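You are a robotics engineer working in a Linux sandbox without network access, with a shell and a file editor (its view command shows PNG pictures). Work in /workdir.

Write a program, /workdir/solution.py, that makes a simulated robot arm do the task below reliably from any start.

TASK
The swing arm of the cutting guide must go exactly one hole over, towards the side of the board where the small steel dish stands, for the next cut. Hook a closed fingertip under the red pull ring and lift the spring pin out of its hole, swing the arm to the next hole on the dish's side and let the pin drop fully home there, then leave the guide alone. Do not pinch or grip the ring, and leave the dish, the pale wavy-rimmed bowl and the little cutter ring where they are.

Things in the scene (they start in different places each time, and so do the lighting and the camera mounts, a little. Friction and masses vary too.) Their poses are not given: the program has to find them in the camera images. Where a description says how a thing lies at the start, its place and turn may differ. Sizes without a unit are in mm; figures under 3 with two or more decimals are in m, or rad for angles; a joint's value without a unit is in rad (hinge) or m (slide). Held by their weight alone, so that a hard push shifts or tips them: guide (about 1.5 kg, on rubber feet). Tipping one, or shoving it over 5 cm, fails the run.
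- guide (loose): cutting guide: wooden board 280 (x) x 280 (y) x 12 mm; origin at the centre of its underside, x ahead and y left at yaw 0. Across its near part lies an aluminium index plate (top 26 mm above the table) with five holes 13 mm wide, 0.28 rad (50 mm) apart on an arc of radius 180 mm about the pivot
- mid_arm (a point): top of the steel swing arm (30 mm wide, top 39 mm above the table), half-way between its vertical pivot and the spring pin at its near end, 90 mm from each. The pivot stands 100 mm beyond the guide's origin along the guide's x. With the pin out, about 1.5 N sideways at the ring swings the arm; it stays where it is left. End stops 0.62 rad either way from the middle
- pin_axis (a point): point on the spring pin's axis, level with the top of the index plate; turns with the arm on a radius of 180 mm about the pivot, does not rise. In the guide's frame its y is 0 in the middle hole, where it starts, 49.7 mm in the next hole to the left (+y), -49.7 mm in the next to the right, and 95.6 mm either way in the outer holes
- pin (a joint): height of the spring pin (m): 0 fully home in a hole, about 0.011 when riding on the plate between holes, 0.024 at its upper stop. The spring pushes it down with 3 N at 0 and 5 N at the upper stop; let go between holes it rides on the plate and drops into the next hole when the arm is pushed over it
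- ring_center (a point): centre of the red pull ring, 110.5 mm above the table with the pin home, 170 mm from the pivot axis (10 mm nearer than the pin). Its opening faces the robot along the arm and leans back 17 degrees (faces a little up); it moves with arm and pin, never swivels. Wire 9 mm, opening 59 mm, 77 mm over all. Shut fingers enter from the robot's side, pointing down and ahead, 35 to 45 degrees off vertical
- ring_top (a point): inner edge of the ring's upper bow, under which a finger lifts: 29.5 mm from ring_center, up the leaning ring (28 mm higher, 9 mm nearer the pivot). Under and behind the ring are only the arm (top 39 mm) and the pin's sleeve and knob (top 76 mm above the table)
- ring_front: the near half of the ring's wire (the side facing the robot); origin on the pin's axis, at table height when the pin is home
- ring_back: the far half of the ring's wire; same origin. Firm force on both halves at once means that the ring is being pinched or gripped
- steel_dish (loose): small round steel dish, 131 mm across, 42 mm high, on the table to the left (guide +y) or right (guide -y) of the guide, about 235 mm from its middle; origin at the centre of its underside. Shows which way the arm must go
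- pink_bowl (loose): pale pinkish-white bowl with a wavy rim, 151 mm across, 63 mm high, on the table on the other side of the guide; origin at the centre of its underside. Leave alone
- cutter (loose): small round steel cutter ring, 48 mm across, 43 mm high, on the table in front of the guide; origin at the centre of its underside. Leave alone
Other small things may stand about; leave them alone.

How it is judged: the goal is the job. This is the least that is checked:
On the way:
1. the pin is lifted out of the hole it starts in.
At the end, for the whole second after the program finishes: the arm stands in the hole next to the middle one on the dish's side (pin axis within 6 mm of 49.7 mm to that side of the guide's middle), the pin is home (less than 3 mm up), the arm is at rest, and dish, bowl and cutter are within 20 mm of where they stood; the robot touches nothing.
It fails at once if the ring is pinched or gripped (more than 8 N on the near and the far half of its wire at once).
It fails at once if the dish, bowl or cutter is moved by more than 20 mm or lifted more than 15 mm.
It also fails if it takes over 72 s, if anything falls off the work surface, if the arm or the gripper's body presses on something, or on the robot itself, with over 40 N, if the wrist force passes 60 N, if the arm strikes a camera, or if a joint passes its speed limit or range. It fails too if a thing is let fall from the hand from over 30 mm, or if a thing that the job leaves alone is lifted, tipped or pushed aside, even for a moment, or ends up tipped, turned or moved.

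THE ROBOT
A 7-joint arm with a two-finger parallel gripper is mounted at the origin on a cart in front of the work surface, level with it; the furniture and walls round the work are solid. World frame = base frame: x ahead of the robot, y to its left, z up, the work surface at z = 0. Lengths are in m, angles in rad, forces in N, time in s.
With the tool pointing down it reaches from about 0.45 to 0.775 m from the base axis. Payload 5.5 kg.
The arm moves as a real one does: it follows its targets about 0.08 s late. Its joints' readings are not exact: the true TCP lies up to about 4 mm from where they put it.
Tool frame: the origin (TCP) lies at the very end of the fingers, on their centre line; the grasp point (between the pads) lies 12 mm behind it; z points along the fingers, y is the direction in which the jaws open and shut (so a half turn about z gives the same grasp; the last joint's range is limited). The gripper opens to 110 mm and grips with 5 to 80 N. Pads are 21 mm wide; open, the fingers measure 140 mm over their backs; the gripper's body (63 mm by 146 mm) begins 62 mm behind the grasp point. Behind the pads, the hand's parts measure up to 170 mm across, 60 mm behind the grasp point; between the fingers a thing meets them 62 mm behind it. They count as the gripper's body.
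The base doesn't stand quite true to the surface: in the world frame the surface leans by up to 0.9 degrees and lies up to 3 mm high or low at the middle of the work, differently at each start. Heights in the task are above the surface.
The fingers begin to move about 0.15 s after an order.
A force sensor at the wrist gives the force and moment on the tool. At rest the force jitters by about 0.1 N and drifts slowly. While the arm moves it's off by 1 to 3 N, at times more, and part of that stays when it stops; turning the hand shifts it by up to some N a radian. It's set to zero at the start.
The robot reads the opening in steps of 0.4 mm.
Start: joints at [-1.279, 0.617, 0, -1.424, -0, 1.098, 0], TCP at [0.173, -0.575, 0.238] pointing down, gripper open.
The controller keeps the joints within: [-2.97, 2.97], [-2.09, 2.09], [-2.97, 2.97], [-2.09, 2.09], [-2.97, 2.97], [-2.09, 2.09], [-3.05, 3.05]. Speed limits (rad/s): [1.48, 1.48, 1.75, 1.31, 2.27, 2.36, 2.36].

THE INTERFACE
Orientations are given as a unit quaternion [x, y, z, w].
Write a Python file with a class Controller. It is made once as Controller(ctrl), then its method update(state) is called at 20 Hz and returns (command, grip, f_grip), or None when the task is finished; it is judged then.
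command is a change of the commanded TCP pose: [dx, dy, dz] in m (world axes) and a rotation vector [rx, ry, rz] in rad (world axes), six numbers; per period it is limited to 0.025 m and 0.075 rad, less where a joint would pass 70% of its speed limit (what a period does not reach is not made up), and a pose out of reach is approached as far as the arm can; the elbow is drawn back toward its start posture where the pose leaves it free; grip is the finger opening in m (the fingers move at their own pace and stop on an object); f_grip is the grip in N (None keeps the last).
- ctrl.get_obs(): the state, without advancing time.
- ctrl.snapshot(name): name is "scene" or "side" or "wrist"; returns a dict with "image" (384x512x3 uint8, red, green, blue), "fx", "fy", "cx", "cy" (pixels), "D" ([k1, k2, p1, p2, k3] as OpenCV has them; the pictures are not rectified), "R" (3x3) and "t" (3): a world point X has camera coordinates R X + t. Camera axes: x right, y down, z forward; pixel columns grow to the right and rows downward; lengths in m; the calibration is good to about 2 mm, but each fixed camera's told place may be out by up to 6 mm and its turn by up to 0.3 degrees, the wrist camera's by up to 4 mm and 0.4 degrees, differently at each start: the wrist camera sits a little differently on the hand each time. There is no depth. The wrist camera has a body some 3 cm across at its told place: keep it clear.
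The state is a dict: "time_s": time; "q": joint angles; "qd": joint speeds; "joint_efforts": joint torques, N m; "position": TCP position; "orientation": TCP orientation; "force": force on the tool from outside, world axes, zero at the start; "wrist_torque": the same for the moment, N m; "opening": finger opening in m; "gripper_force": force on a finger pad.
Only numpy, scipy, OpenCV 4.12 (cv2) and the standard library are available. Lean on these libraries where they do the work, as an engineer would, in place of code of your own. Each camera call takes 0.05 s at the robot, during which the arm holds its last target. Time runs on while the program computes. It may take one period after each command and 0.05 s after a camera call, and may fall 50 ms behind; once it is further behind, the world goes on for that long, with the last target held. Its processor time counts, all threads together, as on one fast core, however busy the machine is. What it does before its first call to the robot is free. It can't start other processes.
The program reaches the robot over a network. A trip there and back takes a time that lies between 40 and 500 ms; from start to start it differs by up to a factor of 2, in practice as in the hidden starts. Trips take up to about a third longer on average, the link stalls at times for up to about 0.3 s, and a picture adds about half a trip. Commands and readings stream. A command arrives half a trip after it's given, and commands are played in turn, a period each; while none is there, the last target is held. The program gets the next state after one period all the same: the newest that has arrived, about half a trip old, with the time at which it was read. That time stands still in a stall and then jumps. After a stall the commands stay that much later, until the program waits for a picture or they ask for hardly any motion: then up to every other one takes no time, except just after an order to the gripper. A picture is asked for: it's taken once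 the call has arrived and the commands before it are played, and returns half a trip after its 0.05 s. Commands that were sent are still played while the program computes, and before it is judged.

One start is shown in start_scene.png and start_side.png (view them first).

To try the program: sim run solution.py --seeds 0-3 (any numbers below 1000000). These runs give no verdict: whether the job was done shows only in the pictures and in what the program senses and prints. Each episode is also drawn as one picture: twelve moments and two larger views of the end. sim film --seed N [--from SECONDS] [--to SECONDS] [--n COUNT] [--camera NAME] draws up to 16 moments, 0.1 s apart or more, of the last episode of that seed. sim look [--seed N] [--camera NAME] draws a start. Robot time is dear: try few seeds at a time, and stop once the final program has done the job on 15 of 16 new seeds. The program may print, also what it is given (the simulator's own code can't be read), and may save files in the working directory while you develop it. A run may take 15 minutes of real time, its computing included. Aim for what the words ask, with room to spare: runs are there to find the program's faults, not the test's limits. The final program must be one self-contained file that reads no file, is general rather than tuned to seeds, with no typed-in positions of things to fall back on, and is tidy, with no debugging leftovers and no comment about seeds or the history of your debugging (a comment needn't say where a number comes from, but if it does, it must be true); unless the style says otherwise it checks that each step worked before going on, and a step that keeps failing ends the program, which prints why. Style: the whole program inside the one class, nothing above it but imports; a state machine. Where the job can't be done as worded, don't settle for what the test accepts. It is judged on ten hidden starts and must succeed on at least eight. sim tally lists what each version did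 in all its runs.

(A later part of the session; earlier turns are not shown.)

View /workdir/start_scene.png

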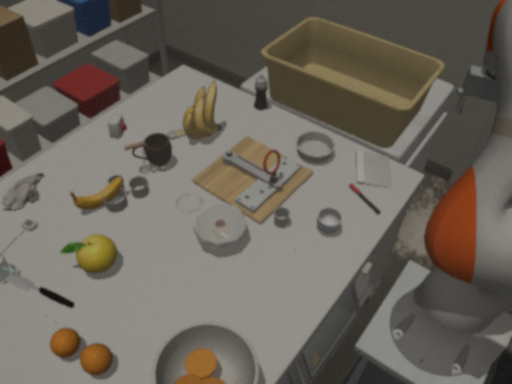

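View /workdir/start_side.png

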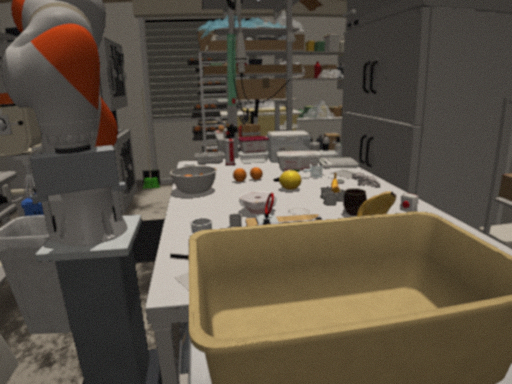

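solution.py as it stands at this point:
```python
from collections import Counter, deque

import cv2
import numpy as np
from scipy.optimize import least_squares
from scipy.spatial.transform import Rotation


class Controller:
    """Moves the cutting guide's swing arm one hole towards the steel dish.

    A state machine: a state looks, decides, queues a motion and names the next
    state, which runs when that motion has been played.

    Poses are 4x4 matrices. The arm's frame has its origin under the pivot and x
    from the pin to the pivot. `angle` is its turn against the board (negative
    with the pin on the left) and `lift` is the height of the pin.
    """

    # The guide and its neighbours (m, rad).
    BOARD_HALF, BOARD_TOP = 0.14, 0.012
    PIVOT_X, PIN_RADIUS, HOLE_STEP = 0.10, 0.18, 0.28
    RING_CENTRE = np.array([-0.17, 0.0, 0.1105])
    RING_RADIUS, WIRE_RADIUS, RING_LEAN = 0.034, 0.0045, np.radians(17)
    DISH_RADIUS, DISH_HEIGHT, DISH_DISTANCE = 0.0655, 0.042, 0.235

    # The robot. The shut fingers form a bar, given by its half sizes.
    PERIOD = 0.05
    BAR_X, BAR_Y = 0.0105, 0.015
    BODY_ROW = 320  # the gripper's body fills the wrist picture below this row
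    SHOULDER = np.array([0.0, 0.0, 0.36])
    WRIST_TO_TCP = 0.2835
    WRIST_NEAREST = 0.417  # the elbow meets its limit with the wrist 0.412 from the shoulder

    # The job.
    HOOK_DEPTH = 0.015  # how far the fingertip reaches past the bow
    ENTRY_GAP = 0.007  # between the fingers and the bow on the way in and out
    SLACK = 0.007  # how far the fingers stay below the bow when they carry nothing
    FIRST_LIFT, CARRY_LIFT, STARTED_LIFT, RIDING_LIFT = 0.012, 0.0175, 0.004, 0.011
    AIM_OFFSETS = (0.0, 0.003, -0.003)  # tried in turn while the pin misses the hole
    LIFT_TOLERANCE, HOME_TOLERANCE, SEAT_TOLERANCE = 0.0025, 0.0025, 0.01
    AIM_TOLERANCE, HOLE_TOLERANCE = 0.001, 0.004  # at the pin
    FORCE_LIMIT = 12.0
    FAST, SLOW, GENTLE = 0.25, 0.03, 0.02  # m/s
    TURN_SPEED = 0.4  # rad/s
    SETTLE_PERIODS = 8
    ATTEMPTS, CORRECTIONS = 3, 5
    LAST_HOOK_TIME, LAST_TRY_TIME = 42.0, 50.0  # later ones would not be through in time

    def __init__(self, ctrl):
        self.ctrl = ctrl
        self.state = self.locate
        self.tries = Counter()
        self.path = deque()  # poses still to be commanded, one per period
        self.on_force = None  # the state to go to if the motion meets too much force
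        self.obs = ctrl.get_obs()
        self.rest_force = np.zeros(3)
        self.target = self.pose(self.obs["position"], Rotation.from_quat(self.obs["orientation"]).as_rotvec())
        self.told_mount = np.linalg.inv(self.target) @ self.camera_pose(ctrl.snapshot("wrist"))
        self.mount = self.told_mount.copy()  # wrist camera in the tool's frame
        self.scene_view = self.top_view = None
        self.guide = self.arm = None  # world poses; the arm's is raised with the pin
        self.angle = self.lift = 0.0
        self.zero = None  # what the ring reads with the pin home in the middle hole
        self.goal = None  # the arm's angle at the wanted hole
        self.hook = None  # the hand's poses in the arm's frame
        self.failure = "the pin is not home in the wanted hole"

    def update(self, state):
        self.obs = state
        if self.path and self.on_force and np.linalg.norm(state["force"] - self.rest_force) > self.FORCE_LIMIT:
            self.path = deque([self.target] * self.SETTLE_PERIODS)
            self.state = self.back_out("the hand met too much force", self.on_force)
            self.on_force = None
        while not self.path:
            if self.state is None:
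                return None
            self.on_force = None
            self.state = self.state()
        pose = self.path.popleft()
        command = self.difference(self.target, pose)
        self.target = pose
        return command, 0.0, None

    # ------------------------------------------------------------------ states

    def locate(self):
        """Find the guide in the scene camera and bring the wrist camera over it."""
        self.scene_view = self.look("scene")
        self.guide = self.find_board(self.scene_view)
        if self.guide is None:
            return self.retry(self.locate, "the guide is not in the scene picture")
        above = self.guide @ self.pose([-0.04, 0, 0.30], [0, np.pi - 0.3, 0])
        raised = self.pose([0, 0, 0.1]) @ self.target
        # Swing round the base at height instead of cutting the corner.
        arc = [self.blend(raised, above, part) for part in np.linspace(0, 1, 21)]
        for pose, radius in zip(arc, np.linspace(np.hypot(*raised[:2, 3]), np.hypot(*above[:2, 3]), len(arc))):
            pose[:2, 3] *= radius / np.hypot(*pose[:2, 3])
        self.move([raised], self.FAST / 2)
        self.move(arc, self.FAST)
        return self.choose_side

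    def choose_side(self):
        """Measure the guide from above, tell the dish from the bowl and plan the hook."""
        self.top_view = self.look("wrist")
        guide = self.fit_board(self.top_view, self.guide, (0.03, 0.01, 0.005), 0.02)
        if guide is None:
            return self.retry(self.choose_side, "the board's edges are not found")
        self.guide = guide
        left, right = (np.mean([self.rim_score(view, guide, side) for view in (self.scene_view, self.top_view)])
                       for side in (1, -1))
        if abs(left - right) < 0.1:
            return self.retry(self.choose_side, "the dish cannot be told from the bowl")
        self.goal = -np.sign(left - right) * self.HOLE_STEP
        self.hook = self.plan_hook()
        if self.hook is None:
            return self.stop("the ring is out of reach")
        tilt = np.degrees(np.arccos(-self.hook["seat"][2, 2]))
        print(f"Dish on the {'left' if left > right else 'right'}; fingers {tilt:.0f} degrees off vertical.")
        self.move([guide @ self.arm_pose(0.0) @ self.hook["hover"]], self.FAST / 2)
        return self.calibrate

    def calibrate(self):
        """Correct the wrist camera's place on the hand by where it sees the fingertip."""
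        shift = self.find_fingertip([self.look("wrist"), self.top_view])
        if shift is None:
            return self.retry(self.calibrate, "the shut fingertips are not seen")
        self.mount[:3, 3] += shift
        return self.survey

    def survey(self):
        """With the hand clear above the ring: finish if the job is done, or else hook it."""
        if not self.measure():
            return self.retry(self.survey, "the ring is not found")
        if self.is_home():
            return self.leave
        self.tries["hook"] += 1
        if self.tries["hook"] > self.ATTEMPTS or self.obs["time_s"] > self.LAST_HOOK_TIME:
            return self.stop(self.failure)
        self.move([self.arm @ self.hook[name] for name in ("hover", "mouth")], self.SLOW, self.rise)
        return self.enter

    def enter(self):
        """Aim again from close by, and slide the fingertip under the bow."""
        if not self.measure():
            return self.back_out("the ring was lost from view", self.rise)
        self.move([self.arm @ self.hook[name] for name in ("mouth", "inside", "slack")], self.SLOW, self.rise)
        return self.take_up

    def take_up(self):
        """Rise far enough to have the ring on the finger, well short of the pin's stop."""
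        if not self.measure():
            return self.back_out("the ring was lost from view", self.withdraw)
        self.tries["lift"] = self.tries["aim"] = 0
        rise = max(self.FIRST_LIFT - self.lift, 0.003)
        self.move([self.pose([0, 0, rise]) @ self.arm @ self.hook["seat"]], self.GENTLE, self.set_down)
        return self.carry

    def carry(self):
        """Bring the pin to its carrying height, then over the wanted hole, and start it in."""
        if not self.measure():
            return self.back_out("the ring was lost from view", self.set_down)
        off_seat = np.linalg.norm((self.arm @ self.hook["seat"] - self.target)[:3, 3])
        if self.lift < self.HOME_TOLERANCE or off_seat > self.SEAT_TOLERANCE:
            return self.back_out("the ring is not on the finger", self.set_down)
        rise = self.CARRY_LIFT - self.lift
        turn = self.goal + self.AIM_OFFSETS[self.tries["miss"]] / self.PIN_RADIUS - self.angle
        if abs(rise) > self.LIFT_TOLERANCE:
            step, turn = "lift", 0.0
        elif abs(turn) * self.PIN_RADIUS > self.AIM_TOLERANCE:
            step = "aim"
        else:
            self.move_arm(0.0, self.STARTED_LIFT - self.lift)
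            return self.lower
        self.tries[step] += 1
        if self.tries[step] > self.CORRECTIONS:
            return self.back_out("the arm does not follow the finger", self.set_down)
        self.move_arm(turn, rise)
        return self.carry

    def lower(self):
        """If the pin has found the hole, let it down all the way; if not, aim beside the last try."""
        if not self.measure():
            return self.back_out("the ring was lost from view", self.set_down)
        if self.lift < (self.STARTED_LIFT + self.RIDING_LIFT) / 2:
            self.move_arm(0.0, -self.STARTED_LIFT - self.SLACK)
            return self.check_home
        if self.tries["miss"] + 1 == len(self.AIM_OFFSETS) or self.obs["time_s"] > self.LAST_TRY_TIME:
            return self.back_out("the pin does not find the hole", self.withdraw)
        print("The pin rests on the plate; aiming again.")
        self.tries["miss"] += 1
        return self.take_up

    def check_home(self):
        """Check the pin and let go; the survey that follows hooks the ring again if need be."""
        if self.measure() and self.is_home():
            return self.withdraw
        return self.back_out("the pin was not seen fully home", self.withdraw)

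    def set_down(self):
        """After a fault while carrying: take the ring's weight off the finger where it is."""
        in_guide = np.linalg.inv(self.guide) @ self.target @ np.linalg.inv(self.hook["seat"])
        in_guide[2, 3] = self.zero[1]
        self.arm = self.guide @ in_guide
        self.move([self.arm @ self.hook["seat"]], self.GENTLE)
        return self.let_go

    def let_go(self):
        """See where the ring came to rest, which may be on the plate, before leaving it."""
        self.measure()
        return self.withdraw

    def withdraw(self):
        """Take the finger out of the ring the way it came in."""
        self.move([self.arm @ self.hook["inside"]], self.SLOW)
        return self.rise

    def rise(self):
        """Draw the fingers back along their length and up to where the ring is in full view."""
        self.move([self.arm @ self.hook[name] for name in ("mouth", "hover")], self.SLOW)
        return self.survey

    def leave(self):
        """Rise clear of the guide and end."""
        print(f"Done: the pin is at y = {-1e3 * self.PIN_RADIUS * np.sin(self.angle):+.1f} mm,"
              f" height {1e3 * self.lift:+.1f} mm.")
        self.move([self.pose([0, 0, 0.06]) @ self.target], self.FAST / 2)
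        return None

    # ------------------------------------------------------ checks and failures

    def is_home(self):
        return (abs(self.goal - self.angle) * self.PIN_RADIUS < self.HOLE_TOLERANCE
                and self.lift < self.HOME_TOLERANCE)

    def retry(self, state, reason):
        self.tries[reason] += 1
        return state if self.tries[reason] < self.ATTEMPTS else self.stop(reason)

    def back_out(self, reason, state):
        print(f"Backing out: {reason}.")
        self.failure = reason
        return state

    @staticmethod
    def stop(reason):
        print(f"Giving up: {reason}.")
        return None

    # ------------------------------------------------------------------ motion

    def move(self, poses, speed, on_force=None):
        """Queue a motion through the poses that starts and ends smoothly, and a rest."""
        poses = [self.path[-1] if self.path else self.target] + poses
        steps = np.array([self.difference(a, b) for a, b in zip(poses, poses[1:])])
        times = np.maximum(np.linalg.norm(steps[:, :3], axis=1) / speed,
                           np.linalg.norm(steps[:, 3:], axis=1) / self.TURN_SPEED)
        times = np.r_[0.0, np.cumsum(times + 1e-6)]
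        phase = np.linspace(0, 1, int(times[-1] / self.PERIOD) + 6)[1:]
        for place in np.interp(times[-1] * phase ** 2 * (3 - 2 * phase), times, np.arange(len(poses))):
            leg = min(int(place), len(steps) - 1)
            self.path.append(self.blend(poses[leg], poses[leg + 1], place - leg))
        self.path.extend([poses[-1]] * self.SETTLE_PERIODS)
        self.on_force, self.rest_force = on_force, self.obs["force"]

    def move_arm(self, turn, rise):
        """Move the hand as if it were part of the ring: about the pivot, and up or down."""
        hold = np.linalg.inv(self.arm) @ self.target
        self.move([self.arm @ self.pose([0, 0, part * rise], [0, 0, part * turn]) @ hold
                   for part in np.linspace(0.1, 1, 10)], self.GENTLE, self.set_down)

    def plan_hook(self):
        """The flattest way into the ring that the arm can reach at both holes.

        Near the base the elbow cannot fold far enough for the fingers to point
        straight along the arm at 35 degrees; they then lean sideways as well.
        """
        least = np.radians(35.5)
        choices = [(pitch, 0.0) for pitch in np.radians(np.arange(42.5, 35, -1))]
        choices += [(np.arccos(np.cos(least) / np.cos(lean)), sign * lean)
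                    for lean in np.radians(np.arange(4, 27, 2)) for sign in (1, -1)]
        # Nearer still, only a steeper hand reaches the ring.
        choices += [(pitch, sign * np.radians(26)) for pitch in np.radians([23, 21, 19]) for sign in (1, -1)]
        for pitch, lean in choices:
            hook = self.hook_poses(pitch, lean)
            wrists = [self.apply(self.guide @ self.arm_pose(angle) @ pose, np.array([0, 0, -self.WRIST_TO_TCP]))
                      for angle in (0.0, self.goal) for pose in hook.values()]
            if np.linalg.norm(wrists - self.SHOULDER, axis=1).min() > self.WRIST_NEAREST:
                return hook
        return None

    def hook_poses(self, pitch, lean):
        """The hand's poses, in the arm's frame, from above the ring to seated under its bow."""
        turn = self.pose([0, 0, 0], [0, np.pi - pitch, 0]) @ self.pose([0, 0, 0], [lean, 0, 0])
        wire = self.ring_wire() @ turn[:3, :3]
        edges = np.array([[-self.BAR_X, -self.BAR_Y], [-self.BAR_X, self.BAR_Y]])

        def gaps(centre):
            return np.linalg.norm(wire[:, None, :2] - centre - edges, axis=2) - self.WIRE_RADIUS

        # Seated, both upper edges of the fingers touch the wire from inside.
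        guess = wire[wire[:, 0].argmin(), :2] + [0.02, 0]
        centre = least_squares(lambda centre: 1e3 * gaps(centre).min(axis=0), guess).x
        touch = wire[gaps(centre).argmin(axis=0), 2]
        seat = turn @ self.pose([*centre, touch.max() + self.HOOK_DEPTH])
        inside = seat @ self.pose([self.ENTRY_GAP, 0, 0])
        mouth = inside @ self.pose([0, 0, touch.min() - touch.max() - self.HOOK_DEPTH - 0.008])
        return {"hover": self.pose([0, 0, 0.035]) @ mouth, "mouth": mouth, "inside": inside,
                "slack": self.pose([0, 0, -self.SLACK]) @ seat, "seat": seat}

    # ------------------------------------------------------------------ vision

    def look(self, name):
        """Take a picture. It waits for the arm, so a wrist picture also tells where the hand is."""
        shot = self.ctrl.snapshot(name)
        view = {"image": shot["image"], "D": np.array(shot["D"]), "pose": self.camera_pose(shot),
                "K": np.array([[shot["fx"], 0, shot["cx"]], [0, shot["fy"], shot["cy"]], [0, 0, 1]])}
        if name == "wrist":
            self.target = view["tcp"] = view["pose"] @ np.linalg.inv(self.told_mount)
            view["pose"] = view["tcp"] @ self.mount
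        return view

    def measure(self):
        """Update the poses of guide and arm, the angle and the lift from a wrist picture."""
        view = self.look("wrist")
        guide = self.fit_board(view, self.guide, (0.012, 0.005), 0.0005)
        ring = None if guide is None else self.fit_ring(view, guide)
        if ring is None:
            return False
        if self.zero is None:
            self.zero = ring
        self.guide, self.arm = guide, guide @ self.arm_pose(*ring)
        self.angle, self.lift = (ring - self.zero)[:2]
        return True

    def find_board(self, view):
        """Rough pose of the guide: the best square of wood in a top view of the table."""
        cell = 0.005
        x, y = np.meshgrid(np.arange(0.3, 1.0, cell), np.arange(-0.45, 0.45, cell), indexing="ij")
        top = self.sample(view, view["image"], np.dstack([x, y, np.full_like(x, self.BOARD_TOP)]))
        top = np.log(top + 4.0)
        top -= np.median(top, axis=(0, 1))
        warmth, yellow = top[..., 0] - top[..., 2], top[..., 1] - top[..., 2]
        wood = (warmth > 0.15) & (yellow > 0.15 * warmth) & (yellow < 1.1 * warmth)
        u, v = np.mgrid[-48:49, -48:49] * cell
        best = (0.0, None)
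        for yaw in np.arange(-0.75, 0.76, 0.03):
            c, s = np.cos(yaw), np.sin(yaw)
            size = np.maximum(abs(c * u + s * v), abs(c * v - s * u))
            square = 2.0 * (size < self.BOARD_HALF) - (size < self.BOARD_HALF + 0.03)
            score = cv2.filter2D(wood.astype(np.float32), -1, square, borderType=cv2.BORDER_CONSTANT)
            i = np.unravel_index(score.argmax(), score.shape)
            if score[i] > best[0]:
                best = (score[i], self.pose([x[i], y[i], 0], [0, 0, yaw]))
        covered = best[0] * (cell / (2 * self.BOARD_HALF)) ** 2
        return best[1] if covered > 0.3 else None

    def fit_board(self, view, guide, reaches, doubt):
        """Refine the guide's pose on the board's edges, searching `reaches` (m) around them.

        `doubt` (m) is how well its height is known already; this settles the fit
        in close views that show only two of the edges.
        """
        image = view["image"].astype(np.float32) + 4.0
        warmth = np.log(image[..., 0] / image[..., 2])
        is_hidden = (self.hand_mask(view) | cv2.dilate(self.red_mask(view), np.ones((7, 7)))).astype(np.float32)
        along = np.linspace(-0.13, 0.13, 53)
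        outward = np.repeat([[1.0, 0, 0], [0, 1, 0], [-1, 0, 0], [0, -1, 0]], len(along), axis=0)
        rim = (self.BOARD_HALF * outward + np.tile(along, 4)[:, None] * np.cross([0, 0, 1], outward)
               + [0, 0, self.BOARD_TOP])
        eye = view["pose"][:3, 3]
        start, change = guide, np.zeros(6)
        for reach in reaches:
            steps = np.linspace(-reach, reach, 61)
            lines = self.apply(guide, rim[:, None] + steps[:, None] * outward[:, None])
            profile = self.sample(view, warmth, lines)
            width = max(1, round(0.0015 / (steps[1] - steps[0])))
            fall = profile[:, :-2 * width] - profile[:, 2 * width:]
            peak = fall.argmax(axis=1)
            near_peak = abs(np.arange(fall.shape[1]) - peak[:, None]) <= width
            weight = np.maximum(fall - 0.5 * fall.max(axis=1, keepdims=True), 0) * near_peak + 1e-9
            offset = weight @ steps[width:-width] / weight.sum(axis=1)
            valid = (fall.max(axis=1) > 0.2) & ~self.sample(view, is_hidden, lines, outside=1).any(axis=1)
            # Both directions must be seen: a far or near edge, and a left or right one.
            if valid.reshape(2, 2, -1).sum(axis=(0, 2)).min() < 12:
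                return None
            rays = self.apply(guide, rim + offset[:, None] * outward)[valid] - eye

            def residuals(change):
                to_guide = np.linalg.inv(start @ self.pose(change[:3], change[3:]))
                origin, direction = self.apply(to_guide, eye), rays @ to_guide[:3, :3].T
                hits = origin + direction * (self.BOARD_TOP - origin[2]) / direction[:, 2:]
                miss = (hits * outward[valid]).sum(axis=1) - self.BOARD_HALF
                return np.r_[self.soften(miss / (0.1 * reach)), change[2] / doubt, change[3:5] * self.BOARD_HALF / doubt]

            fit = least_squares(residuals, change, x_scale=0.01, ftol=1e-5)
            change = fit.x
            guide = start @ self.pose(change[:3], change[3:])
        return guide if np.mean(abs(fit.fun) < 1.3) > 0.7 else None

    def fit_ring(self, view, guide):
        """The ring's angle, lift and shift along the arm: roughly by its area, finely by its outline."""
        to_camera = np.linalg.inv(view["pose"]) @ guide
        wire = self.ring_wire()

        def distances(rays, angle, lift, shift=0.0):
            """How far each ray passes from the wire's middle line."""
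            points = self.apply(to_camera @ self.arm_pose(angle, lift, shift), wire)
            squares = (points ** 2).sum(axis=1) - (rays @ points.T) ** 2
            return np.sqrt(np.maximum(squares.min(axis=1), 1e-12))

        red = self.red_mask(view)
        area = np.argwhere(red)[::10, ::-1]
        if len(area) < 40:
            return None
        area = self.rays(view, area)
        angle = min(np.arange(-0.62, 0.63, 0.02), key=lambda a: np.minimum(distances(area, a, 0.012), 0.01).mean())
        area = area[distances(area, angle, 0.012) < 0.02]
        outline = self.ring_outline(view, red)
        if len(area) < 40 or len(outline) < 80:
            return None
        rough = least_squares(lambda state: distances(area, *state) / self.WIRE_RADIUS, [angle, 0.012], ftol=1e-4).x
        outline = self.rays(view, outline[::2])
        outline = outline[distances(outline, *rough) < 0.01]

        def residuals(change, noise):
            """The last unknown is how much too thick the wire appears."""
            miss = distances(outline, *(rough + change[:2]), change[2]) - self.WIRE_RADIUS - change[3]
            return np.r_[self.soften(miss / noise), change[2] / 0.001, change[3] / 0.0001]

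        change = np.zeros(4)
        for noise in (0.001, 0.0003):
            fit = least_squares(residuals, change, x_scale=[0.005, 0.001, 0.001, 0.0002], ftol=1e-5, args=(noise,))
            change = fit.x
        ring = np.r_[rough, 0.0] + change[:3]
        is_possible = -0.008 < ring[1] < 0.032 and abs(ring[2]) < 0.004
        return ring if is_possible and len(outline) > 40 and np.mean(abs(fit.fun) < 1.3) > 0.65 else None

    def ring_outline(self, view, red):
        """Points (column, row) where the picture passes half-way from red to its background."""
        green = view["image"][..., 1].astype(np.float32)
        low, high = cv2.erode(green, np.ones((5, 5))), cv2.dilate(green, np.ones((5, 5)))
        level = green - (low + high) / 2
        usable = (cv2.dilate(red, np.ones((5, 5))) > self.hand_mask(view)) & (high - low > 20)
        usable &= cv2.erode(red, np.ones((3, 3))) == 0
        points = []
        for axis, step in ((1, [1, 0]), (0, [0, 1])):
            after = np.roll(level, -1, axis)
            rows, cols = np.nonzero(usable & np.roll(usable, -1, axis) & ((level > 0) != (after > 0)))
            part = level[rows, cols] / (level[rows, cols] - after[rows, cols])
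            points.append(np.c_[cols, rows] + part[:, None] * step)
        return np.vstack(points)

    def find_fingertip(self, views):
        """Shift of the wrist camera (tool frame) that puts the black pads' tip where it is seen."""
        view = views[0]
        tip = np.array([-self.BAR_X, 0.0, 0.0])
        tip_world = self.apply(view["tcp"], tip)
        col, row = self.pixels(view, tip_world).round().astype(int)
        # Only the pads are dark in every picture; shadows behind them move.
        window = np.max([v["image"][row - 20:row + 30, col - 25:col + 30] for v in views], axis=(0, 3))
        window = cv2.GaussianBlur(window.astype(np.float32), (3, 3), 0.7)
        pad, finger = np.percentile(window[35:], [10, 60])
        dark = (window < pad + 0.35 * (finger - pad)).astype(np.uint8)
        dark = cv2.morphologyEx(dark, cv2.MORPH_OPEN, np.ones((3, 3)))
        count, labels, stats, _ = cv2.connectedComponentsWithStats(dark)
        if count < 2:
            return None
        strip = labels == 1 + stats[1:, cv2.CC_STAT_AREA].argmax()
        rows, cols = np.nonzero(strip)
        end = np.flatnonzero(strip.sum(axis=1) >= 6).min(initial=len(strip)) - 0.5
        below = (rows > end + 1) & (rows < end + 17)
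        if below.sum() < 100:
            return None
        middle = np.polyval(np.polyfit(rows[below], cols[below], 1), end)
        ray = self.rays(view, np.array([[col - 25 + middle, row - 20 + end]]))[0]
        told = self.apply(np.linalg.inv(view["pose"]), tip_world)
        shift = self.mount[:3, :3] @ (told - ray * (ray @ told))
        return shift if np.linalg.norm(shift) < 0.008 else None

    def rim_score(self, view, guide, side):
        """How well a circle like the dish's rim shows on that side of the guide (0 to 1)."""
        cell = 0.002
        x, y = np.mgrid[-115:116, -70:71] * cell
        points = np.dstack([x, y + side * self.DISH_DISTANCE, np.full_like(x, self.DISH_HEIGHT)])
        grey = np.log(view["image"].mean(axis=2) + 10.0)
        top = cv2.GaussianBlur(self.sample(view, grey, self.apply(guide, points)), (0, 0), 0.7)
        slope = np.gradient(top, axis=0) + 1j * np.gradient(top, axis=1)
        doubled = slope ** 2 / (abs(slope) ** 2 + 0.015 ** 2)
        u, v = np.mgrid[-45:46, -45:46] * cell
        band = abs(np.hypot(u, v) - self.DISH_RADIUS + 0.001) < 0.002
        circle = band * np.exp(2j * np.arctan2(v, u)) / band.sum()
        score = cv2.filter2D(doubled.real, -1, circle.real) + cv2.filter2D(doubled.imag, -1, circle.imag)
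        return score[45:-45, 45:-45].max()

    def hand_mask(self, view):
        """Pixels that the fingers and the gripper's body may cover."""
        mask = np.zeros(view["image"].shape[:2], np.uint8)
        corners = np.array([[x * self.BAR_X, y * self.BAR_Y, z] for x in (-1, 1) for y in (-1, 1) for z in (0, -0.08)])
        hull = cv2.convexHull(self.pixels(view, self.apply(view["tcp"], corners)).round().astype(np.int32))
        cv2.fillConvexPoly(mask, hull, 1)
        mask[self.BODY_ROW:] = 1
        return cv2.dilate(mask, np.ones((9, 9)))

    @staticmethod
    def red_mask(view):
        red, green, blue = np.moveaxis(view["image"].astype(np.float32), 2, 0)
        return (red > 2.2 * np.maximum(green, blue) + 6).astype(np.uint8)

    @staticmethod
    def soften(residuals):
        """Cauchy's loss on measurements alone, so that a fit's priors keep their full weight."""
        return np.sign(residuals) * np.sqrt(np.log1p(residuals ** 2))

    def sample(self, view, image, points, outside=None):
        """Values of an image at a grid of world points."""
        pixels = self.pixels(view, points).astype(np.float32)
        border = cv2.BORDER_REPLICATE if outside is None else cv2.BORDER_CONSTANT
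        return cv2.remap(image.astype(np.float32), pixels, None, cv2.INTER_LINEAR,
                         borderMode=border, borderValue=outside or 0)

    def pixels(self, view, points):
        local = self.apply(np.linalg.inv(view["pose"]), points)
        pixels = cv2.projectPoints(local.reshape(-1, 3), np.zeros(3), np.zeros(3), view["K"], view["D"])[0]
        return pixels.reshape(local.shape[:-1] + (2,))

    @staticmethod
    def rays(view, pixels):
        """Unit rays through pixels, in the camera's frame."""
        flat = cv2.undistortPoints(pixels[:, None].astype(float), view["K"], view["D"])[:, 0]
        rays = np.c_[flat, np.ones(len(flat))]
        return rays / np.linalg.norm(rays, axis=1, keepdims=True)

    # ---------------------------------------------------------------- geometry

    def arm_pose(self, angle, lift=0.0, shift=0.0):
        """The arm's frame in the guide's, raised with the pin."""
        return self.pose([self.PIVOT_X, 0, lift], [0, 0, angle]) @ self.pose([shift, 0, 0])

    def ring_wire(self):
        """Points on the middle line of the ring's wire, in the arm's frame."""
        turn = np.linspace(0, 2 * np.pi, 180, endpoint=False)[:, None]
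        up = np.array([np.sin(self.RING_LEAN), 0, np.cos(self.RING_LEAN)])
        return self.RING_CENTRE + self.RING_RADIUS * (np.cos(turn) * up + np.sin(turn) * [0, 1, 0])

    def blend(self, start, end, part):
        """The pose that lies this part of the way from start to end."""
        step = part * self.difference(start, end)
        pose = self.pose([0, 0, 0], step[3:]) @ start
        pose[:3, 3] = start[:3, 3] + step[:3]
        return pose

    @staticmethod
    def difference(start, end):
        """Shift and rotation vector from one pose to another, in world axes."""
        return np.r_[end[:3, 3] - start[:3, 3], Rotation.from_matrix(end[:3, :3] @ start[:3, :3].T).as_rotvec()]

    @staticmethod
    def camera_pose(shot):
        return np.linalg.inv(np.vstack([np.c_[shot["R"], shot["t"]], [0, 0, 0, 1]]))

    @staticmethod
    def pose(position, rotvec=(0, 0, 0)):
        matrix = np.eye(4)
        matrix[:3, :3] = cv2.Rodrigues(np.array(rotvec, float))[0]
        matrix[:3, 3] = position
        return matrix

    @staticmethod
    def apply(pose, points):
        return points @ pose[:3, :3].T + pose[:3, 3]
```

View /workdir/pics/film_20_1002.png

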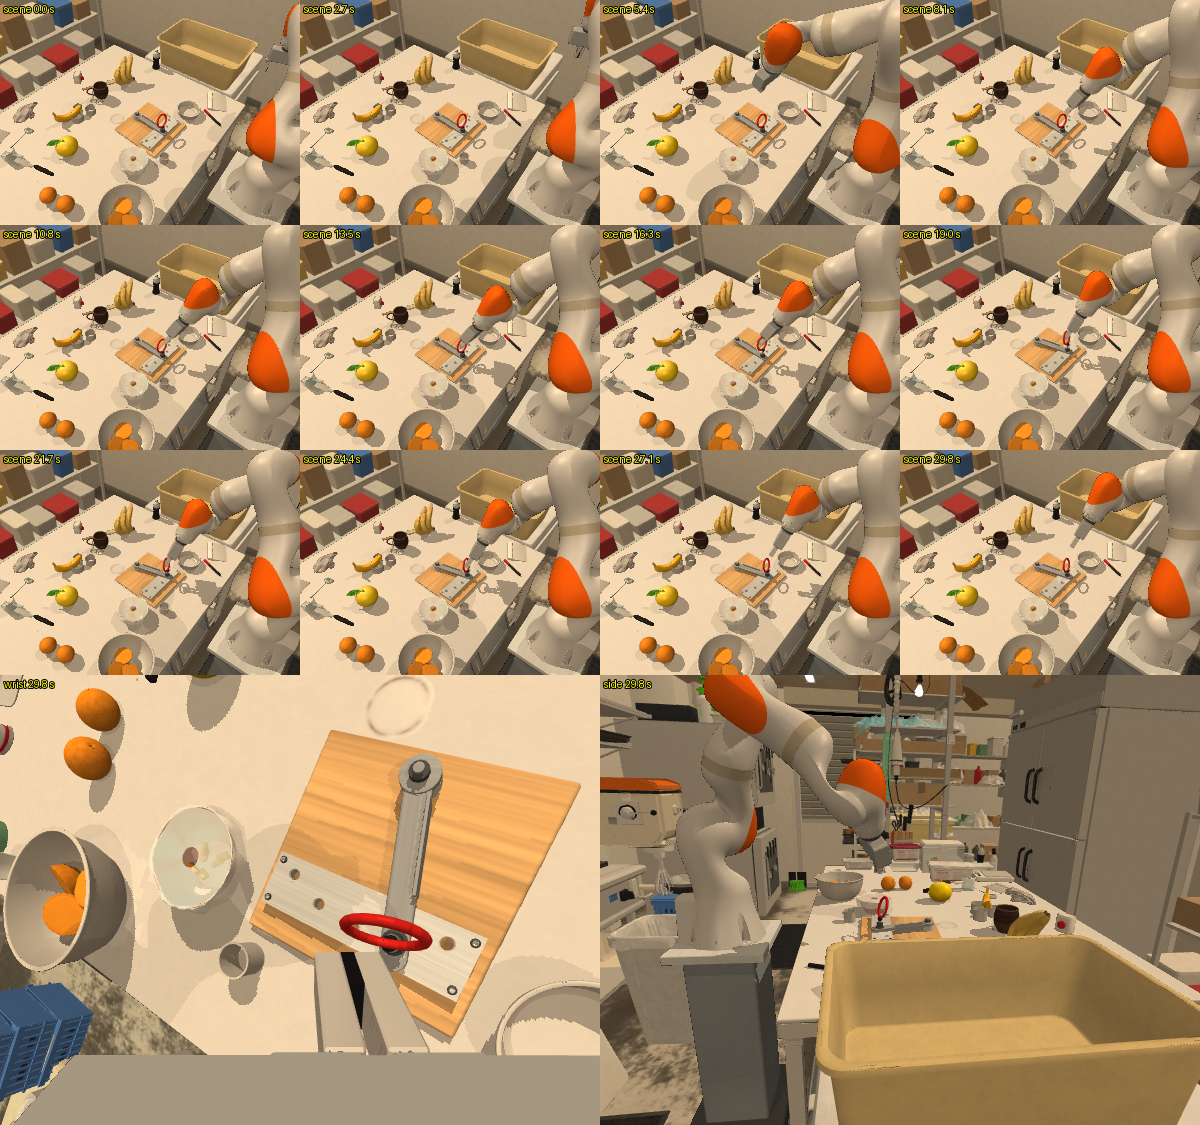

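```bash
cd /workdir; cat > dev/cover.py <<'E'
import sys; sys.path.insert(0,'.')
import numpy as np,functools
from solution import Controller as C
c=C.__new__(C); c.hook_poses=functools.cache(c.hook_poses)
def clear(P):
    q=c.apply(np.linalg.inv(P),c.ring_wire())*1e3; e=np.stack([np.maximum(abs(q[:,0])-10.5,0),np.maximum(abs(q[:,1])-15,0),np.maximum(q[:,2],0)],1); return np.linalg.norm(e,axis=1).min()-4.5
for r in(.57,.58,.59,.6,.61,.62,.63,.64,.66):
    o=[]
    for yaw in(-.3,-.2,-.1,0,.1,.2,.3):
        c.guide=c.pose([r,0,-.004],[0,0,yaw]); c.goal=.28; h=c.plan_hook()
        if h is None: o.append('   none   '); continue
        d=h['seat'][:3,2]; o.append('%2.0f/%3.0f/%2.0f '%tuple(np.degrees([np.arctan2(d[0],-d[2]),np.arcsin(d[1]),np.arccos(-d[2])])))
    print(r,*o)
for a,b in[(25,26),(22.8,28),(20,30),(21,26),(19,26),(17,26),(15,26),(18,0),(15,0),(20,15)]:
    P=list(c.hook_poses(*np.radians([a,b])).values()); print(a,b,np.round([min(clear(c.blend(a,b,u)) for u in np.linspace(0,1,11)) for a,b in zip(P,P[1:])],1))
E
python3 dev/cover.py
```

```text
0.57    none       none       none    19/ 26/32  23/ 26/34  27/ 24/36  30/ 20/36 
0.58 19/-26/32     none       none    21/ 26/33  25/ 26/36  29/ 22/36  31/ 18/36 
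0.59 21/-26/33  19/-26/32  19/ 26/32  23/ 26/34  27/ 24/36  30/ 20/36  32/ 16/36 
0.6 25/-26/36  21/-26/33  21/ 26/33  25/ 26/36  29/ 22/36  31/ 18/36  33/ 14/36 
0.61 25/-26/36  23/-26/34  25/ 26/36  27/ 24/36  30/ 20/36  32/ 16/36  34/ 12/36 
0.62 27/-24/36  25/-26/36  25/ 26/36  29/ 22/36  31/ 18/36  33/ 14/36  34/ 10/36 
0.63 29/-22/36  27/-24/36  27/ 24/36  30/ 20/36  32/ 16/36  34/ 12/36  35/  8/36 
0.64 31/-18/36  29/-22/36  30/ 20/36  31/ 18/36  33/ 14/36  35/  8/36  35/  4/36 
0.66 34/-12/36  33/-14/36  35/ -4/36  35/ -8/36  35/  4/36  36/  0/36  38/  0/38 
25 26 [ 9.1  3.9  1.6 -0. ]
22.8 28 [ 9.1  3.   1.3 -0. ]
20 30 [9.1 2.  1.  0. ]
21 26 [ 9.2  3.7  1.3 -0. ]
19 26 [ 9.2  3.6  1.1 -0. ]
17 26 [9.3 3.8 1.  0. ]
15 26 [9.3 3.8 0.8 0. ]
18 0 [9.4 6.6 2.  0. ]
15 0 [9.4 6.7 1.7 0. ]
20 15 [ 9.4  6.2  1.7 -0. ]
```

```bash
cd /workdir; python3 - <<'E'
s=open('solution.py').read()
def rep(a,b):
    global s
    assert s.count(a)==1,a
    s=s.replace(a,b)
rep("np.radians([23, 21, 19])","np.radians(np.arange(24, 12, -1))")
rep('''                return np.r_[self.soften(miss / (0.1 * reach)), change[2] / doubt, change[3:5] * self.BOARD_HALF / doubt]
''','''                prior = np.r_[change[2], change[3:5] * self.BOARD_HALF] / doubt
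                return np.r_[self.soften(miss / (0.1 * reach)), prior]
''')
rep('''            self.zero = ring
''','''            # The first reading must show the pin where it starts: home in the middle hole.
            if abs(ring[0]) * self.PIN_RADIUS > self.HOLE_TOLERANCE or abs(ring[1]) > self.RIDING_LIFT:
                return False
            self.zero = ring
''')
open('solution.py','w').write(s)
E
awk 'length>120' solution.py; python3 dev/cover.py | head -4; sim run solution.py --seeds 2000-2007 | grep -v printed:
```

```text
0.57 18/-26/31  15/-26/30  16/ 26/30  20/ 26/32  24/ 26/35  27/ 24/36  30/ 20/36 
0.58 20/-26/32  17/-26/31  18/ 26/31  22/ 26/34  25/ 26/36  29/ 22/36  31/ 18/36 
0.59 22/-26/34  19/-26/32  20/ 26/32  24/ 26/35  27/ 24/36  30/ 20/36  32/ 16/36 
0.6 25/-26/36  21/-26/33  22/ 26/34  25/ 26/36  29/ 22/36  31/ 18/36  33/ 14/36 
seed 2000: ran (30.29 s, 0.15 s of it while the program computed)
  peaks (forces smoothed over 0.04 s; joint_speed as a share of its limit): {'wrist_N': 6.31, 'joint_speed': 0.48}
    Dish on the right; fingers 36 degrees off vertical.
    Done: the pin is at y = -49.6 mm, height +0.9 mm.
seed 2001: ran (28.51 s, 0.12 s of it while the program computed)
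  peaks (forces smoothed over 0.04 s; joint_speed as a share of its limit): {'wrist_N': 5.93, 'joint_speed': 0.47}
    Dish on the right; fingers 36 degrees off vertical.
    Done: the pin is at y = -49.7 mm, height -0.4 mm.
seed 2002: ran (28.03 s, 0.17 s of it while the program computed)
  peaks (forces smoothed over 0.04 s; joint_speed as a share of its limit): {'wrist_N': 6.11, 'joint_speed': 0.61}
    Dish on the right; fingers 36 degrees off vertical.
    Done: the pin is at y = -48.9 mm, height -1.2 mm.
seed 2003: ran (28.03 s, 0.13 s of it while the program computed)
  peaks (forces smoothed over 0.04 s; joint_speed as a share of its limit): {'wrist_N': 7.63, 'joint_speed': 0.46}
    Dish on the right; fingers 43 degrees off vertical.
    Done: the pin is at y = -49.8 mm, height -0.4 mm.
seed 2004: ran (28.11 s, 0.14 s of it while the program computed)
  peaks (forces smoothed over 0.04 s; joint_speed as a share of its limit): {'wrist_N': 6.62, 'joint_speed': 0.41}
    Dish on the left; fingers 37 degrees off vertical.
    Done: the pin is at y = +50.4 mm, height -1.2 mm.
seed 2005: ran (29.73 s, 0.16 s of it while the program computed)
  peaks (forces smoothed over 0.04 s; joint_speed as a share of its limit): {'wrist_N': 5.99, 'joint_speed': 0.64}
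    Dish on the right; fingers 36 degrees off vertical.
    Done: the pin is at y = -49.2 mm, height -0.9 mm.
seed 2006: ran (27.71 s, 0.06 s of it while the program computed)
  peaks (forces smoothed over 0.04 s; joint_speed as a share of its limit): {'wrist_N': 6.74, 'joint_speed': 0.51}
    Dish on the right; fingers 43 degrees off vertical.
    Done: the pin is at y = -50.3 mm, height -0.7 mm.
seed 2007: ran (29.23 s, 0.19 s of it while the program computed)
  peaks (forces smoothed over 0.04 s; joint_speed as a share of its limit): {'wrist_N': 6.54, 'joint_speed': 0.56}
    Dish on the right; fingers 36 degrees off vertical.
    Done: the pin is at y = -49.0 mm, height -1.2 mm.
seed 2000 drawn, picture: /workdir/pics/film_28_2000.png
seed 2001 drawn, picture: /workdir/pics/film_28_2001.png
seed 2002 drawn, picture: /workdir/pics/film_28_2002.png
seed 2003 drawn, picture: /workdir/pics/film_28_2003.png
seed 2004 drawn, picture: /workdir/pics/film_28_2004.png
seed 2005 drawn, picture: /workdir/pics/film_28_2005.png
seed 2006 drawn, picture: /workdir/pics/film_28_2006.png
seed 2007 drawn, picture: /workdir/pics/film_28_2007.png
8 run
```

```bash
cd /workdir; sim run solution.py --seeds 2008-2015 | grep -v -e printed: -e drawn; python3 - <<'E'
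import cv2,glob,numpy as np
o=[]
for s in range(2000,2016):
    im=cv2.imread(glob.glob(f'pics/film_*_{s}.png')[0])
    a=cv2.resize(im[70:200,90:230],(240,225),interpolation=cv2.INTER_CUBIC); b=cv2.resize(im[520:650,990:1130],(240,225),interpolation=cv2.INTER_CUBIC)
    t=np.vstack([np.hstack([a,b]),cv2.resize(im[675:1060,:600],(480,308))]); cv2.putText(t,str(s),(5,20),0,.7,(255,0,0),2); o.append(t)
for k in(0,1): cv2.imwrite(f'm{k}.png',np.vstack([np.hstack(o[i:i+4]) for i in (8*k,8*k+4)]))
E
sim tally
```

View /workdir/m0.png

View /workdir/m1.png

```text
seed 2008: ran (41.03 s, 0.16 s of it while the program computed)
  peaks (forces smoothed over 0.04 s; joint_speed as a share of its limit): {'wrist_N': 6.02, 'joint_speed': 0.42}
    Dish on the right; fingers 36 degrees off vertical.
    Backing out: the ring was lost from view.
    Done: the pin is at y = -49.9 mm, height +1.3 mm.
seed 2009: ran (27.83 s, 0.12 s of it while the program computed)
  peaks (forces smoothed over 0.04 s; joint_speed as a share of its limit): {'wrist_N': 8.19, 'joint_speed': 0.47}
    Dish on the right; fingers 42 degrees off vertical.
    Done: the pin is at y = -50.5 mm, height -0.2 mm.
seed 2010: ran (28.25 s, 0.06 s of it while the program computed)
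  peaks (forces smoothed over 0.04 s; joint_speed as a share of its limit): {'wrist_N': 7.04, 'joint_speed': 0.49}
    Dish on the left; fingers 43 degrees off vertical.
    Done: the pin is at y = +50.3 mm, height -1.1 mm.
seed 2011: ran (29.09 s, 0.14 s of it while the program computed)
  peaks (forces smoothed over 0.04 s; joint_speed as a share of its limit): {'wrist_N': 6.19, 'joint_speed': 0.41}
    Dish on the left; fingers 36 degrees off vertical.
    Done: the pin is at y = +50.6 mm, height -0.9 mm.
seed 2012: ran (27.11 s, 0.12 s of it while the program computed)
  peaks (forces smoothed over 0.04 s; joint_speed as a share of its limit): {'wrist_N': 5.93, 'joint_speed': 0.44}
    Dish on the right; fingers 38 degrees off vertical.
    Done: the pin is at y = -50.1 mm, height -0.0 mm.
seed 2013: ran (28.63 s, 0.16 s of it while the program computed)
  peaks (forces smoothed over 0.04 s; joint_speed as a share of its limit): {'wrist_N': 6.21, 'joint_speed': 0.56}
    Dish on the right; fingers 36 degrees off vertical.
    Done: the pin is at y = -49.3 mm, height -0.7 mm.
seed 2014: ran (28.84 s, 0.11 s of it while the program computed)
  peaks (forces smoothed over 0.04 s; joint_speed as a share of its limit): {'wrist_N': 5.95, 'joint_speed': 0.48}
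    Dish on the right; fingers 42 degrees off vertical.
    Done: the pin is at y = -50.6 mm, height -0.7 mm.
seed 2015: ran (28.5 s, 0.12 s of it while the program computed)
  peaks (forces smoothed over 0.04 s; joint_speed as a share of its limit): {'wrist_N': 6.11, 'joint_speed': 0.44}
    Dish on the left; fingers 39 degrees off vertical.
    Done: the pin is at y = +50.8 mm, height -1.3 mm.
8 run
version 1, dev/p0.py: 2 runs, on seeds 0-1; peak wrist force 0 N, highest fall 0 mm, largest shift of a thing to be left alone 0 mm
version 2, dev/p1.py: 4 runs, on seeds 0-3; peak wrist force 2 N, highest fall 0 mm, largest shift of a thing to be left alone 0 mm
version 3, dev/logged.py: 2 runs, on seeds 17,37; peak wrist force 9 N, highest fall 0 mm, largest shift of a thing to be left alone 0 mm
version 4, dev/logged.py: 2 runs, on seeds 12,37; peak wrist force 7 N, highest fall 0 mm, largest shift of a thing to be left alone 0 mm
version 5, dev/miss.py: 1 runs, on seeds 8; peak wrist force 30 N, highest fall 0 mm, largest shift of a thing to be left alone 0 mm
version 6, dev/miss.py: 1 runs, on seeds 8; peak wrist force 6 N, highest fall 0 mm, largest shift of a thing to be left alone 0 mm
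version 7, dev/logged.py: 4 runs, on seeds 19-20,43-44; peak wrist force 6 N, highest fall 0 mm, largest shift of a thing to be left alone 0 mm
version 8, solution.py: 4 runs, on seeds 1000-1003; peak wrist force 7 N, highest fall 0 mm, largest shift of a thing to be left alone 0 mm
version 9, solution.py as it stands: 16 runs, on seeds 2000-2015; peak wrist force 8 N, highest fall 0 mm, largest shift of a thing to be left alone 0 mm
```

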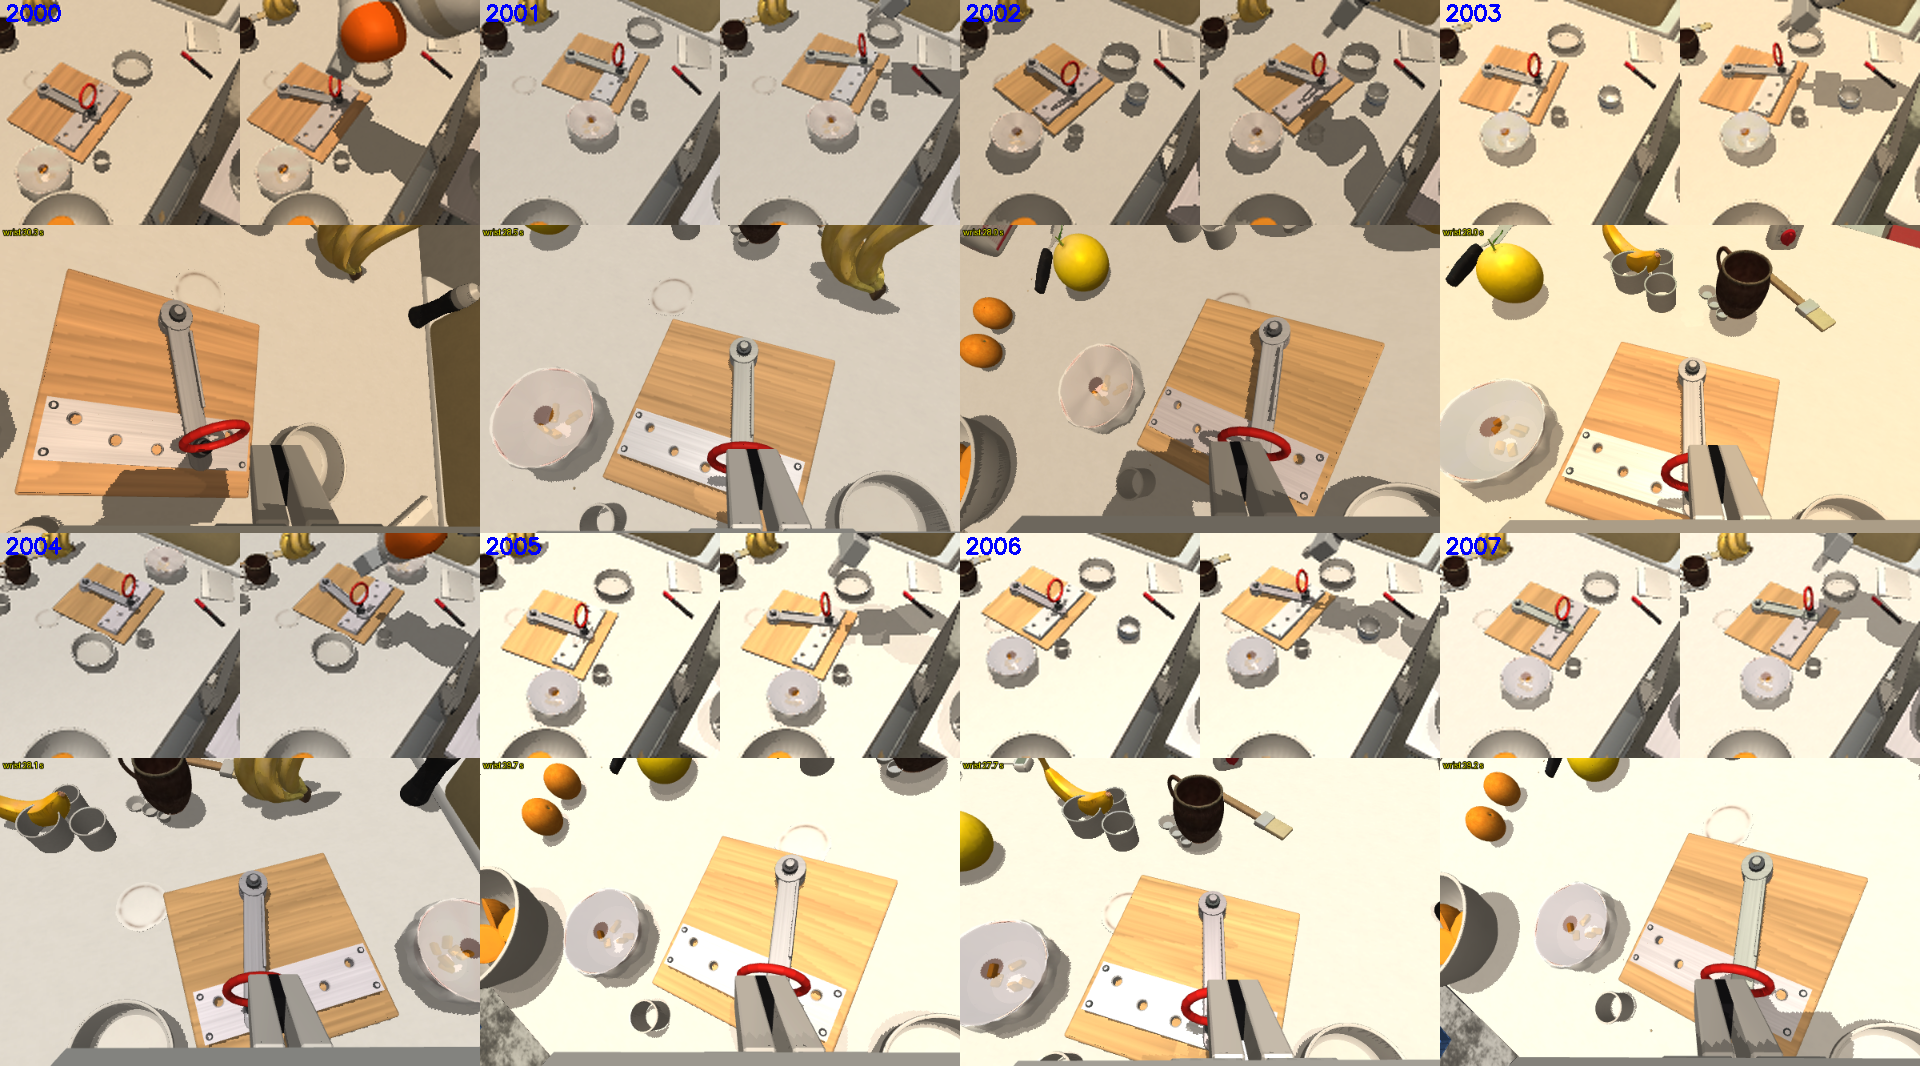

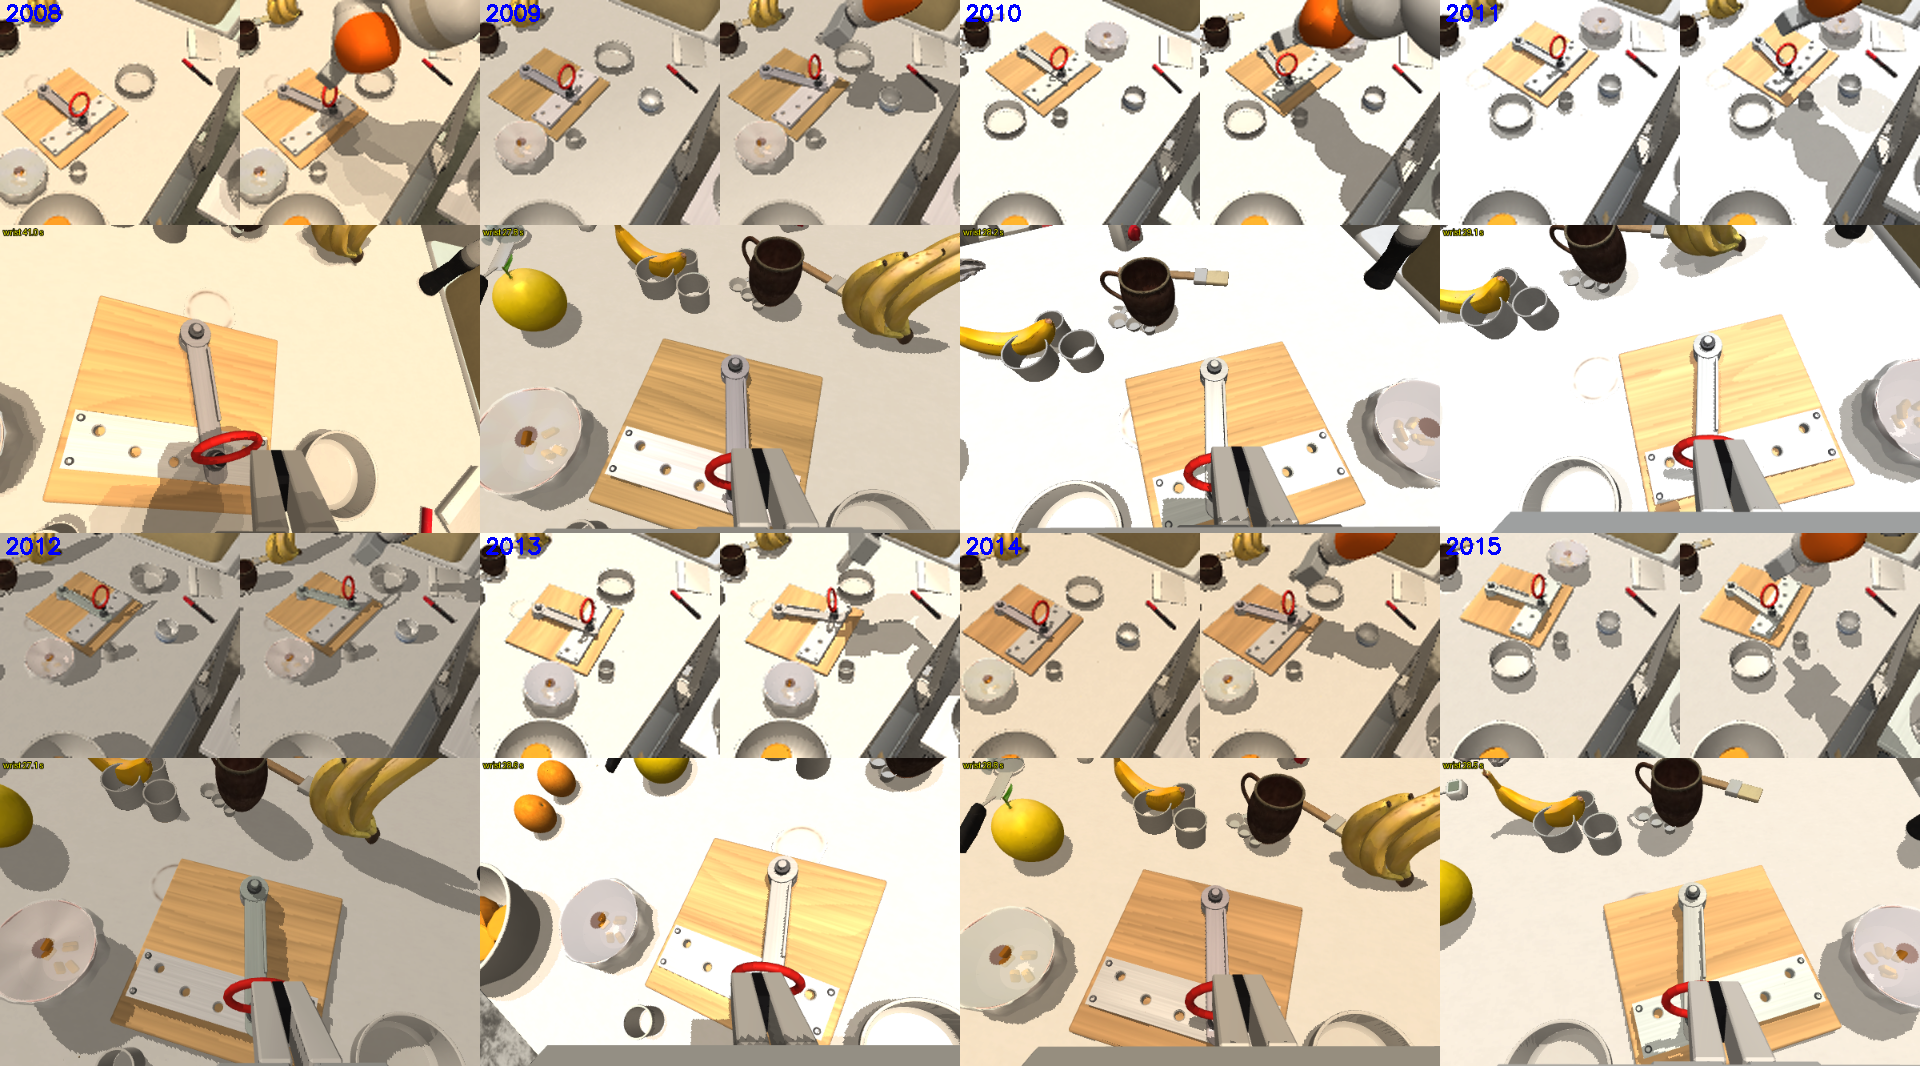

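```bash
cd /workdir; f=$(sim film --seed 2008 --from 12 --to 27 --n 16 --camera wrist | grep -o '/workdir.*png'); cp $f m.png; rm -f m0.png m1.png; rm -rf __pycache__
```

View /workdir/m.png

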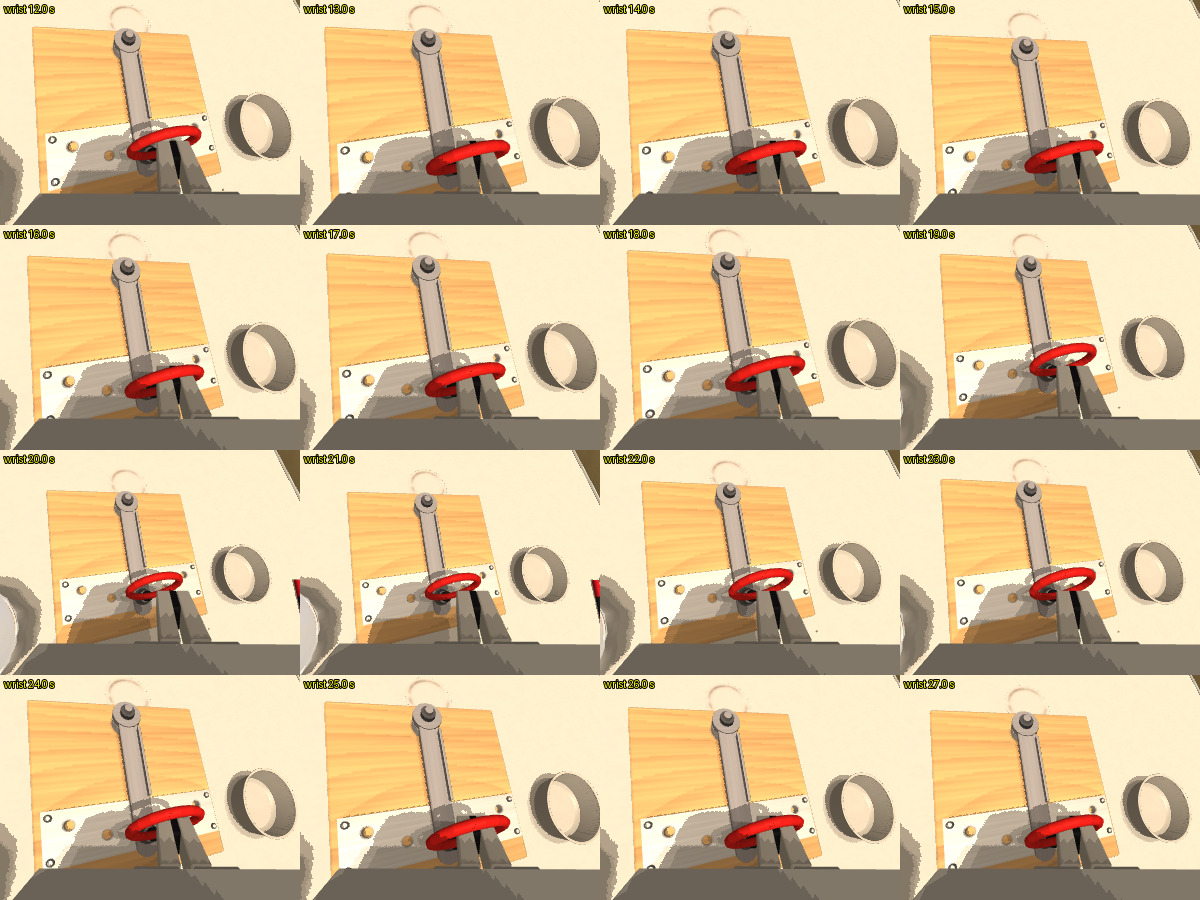

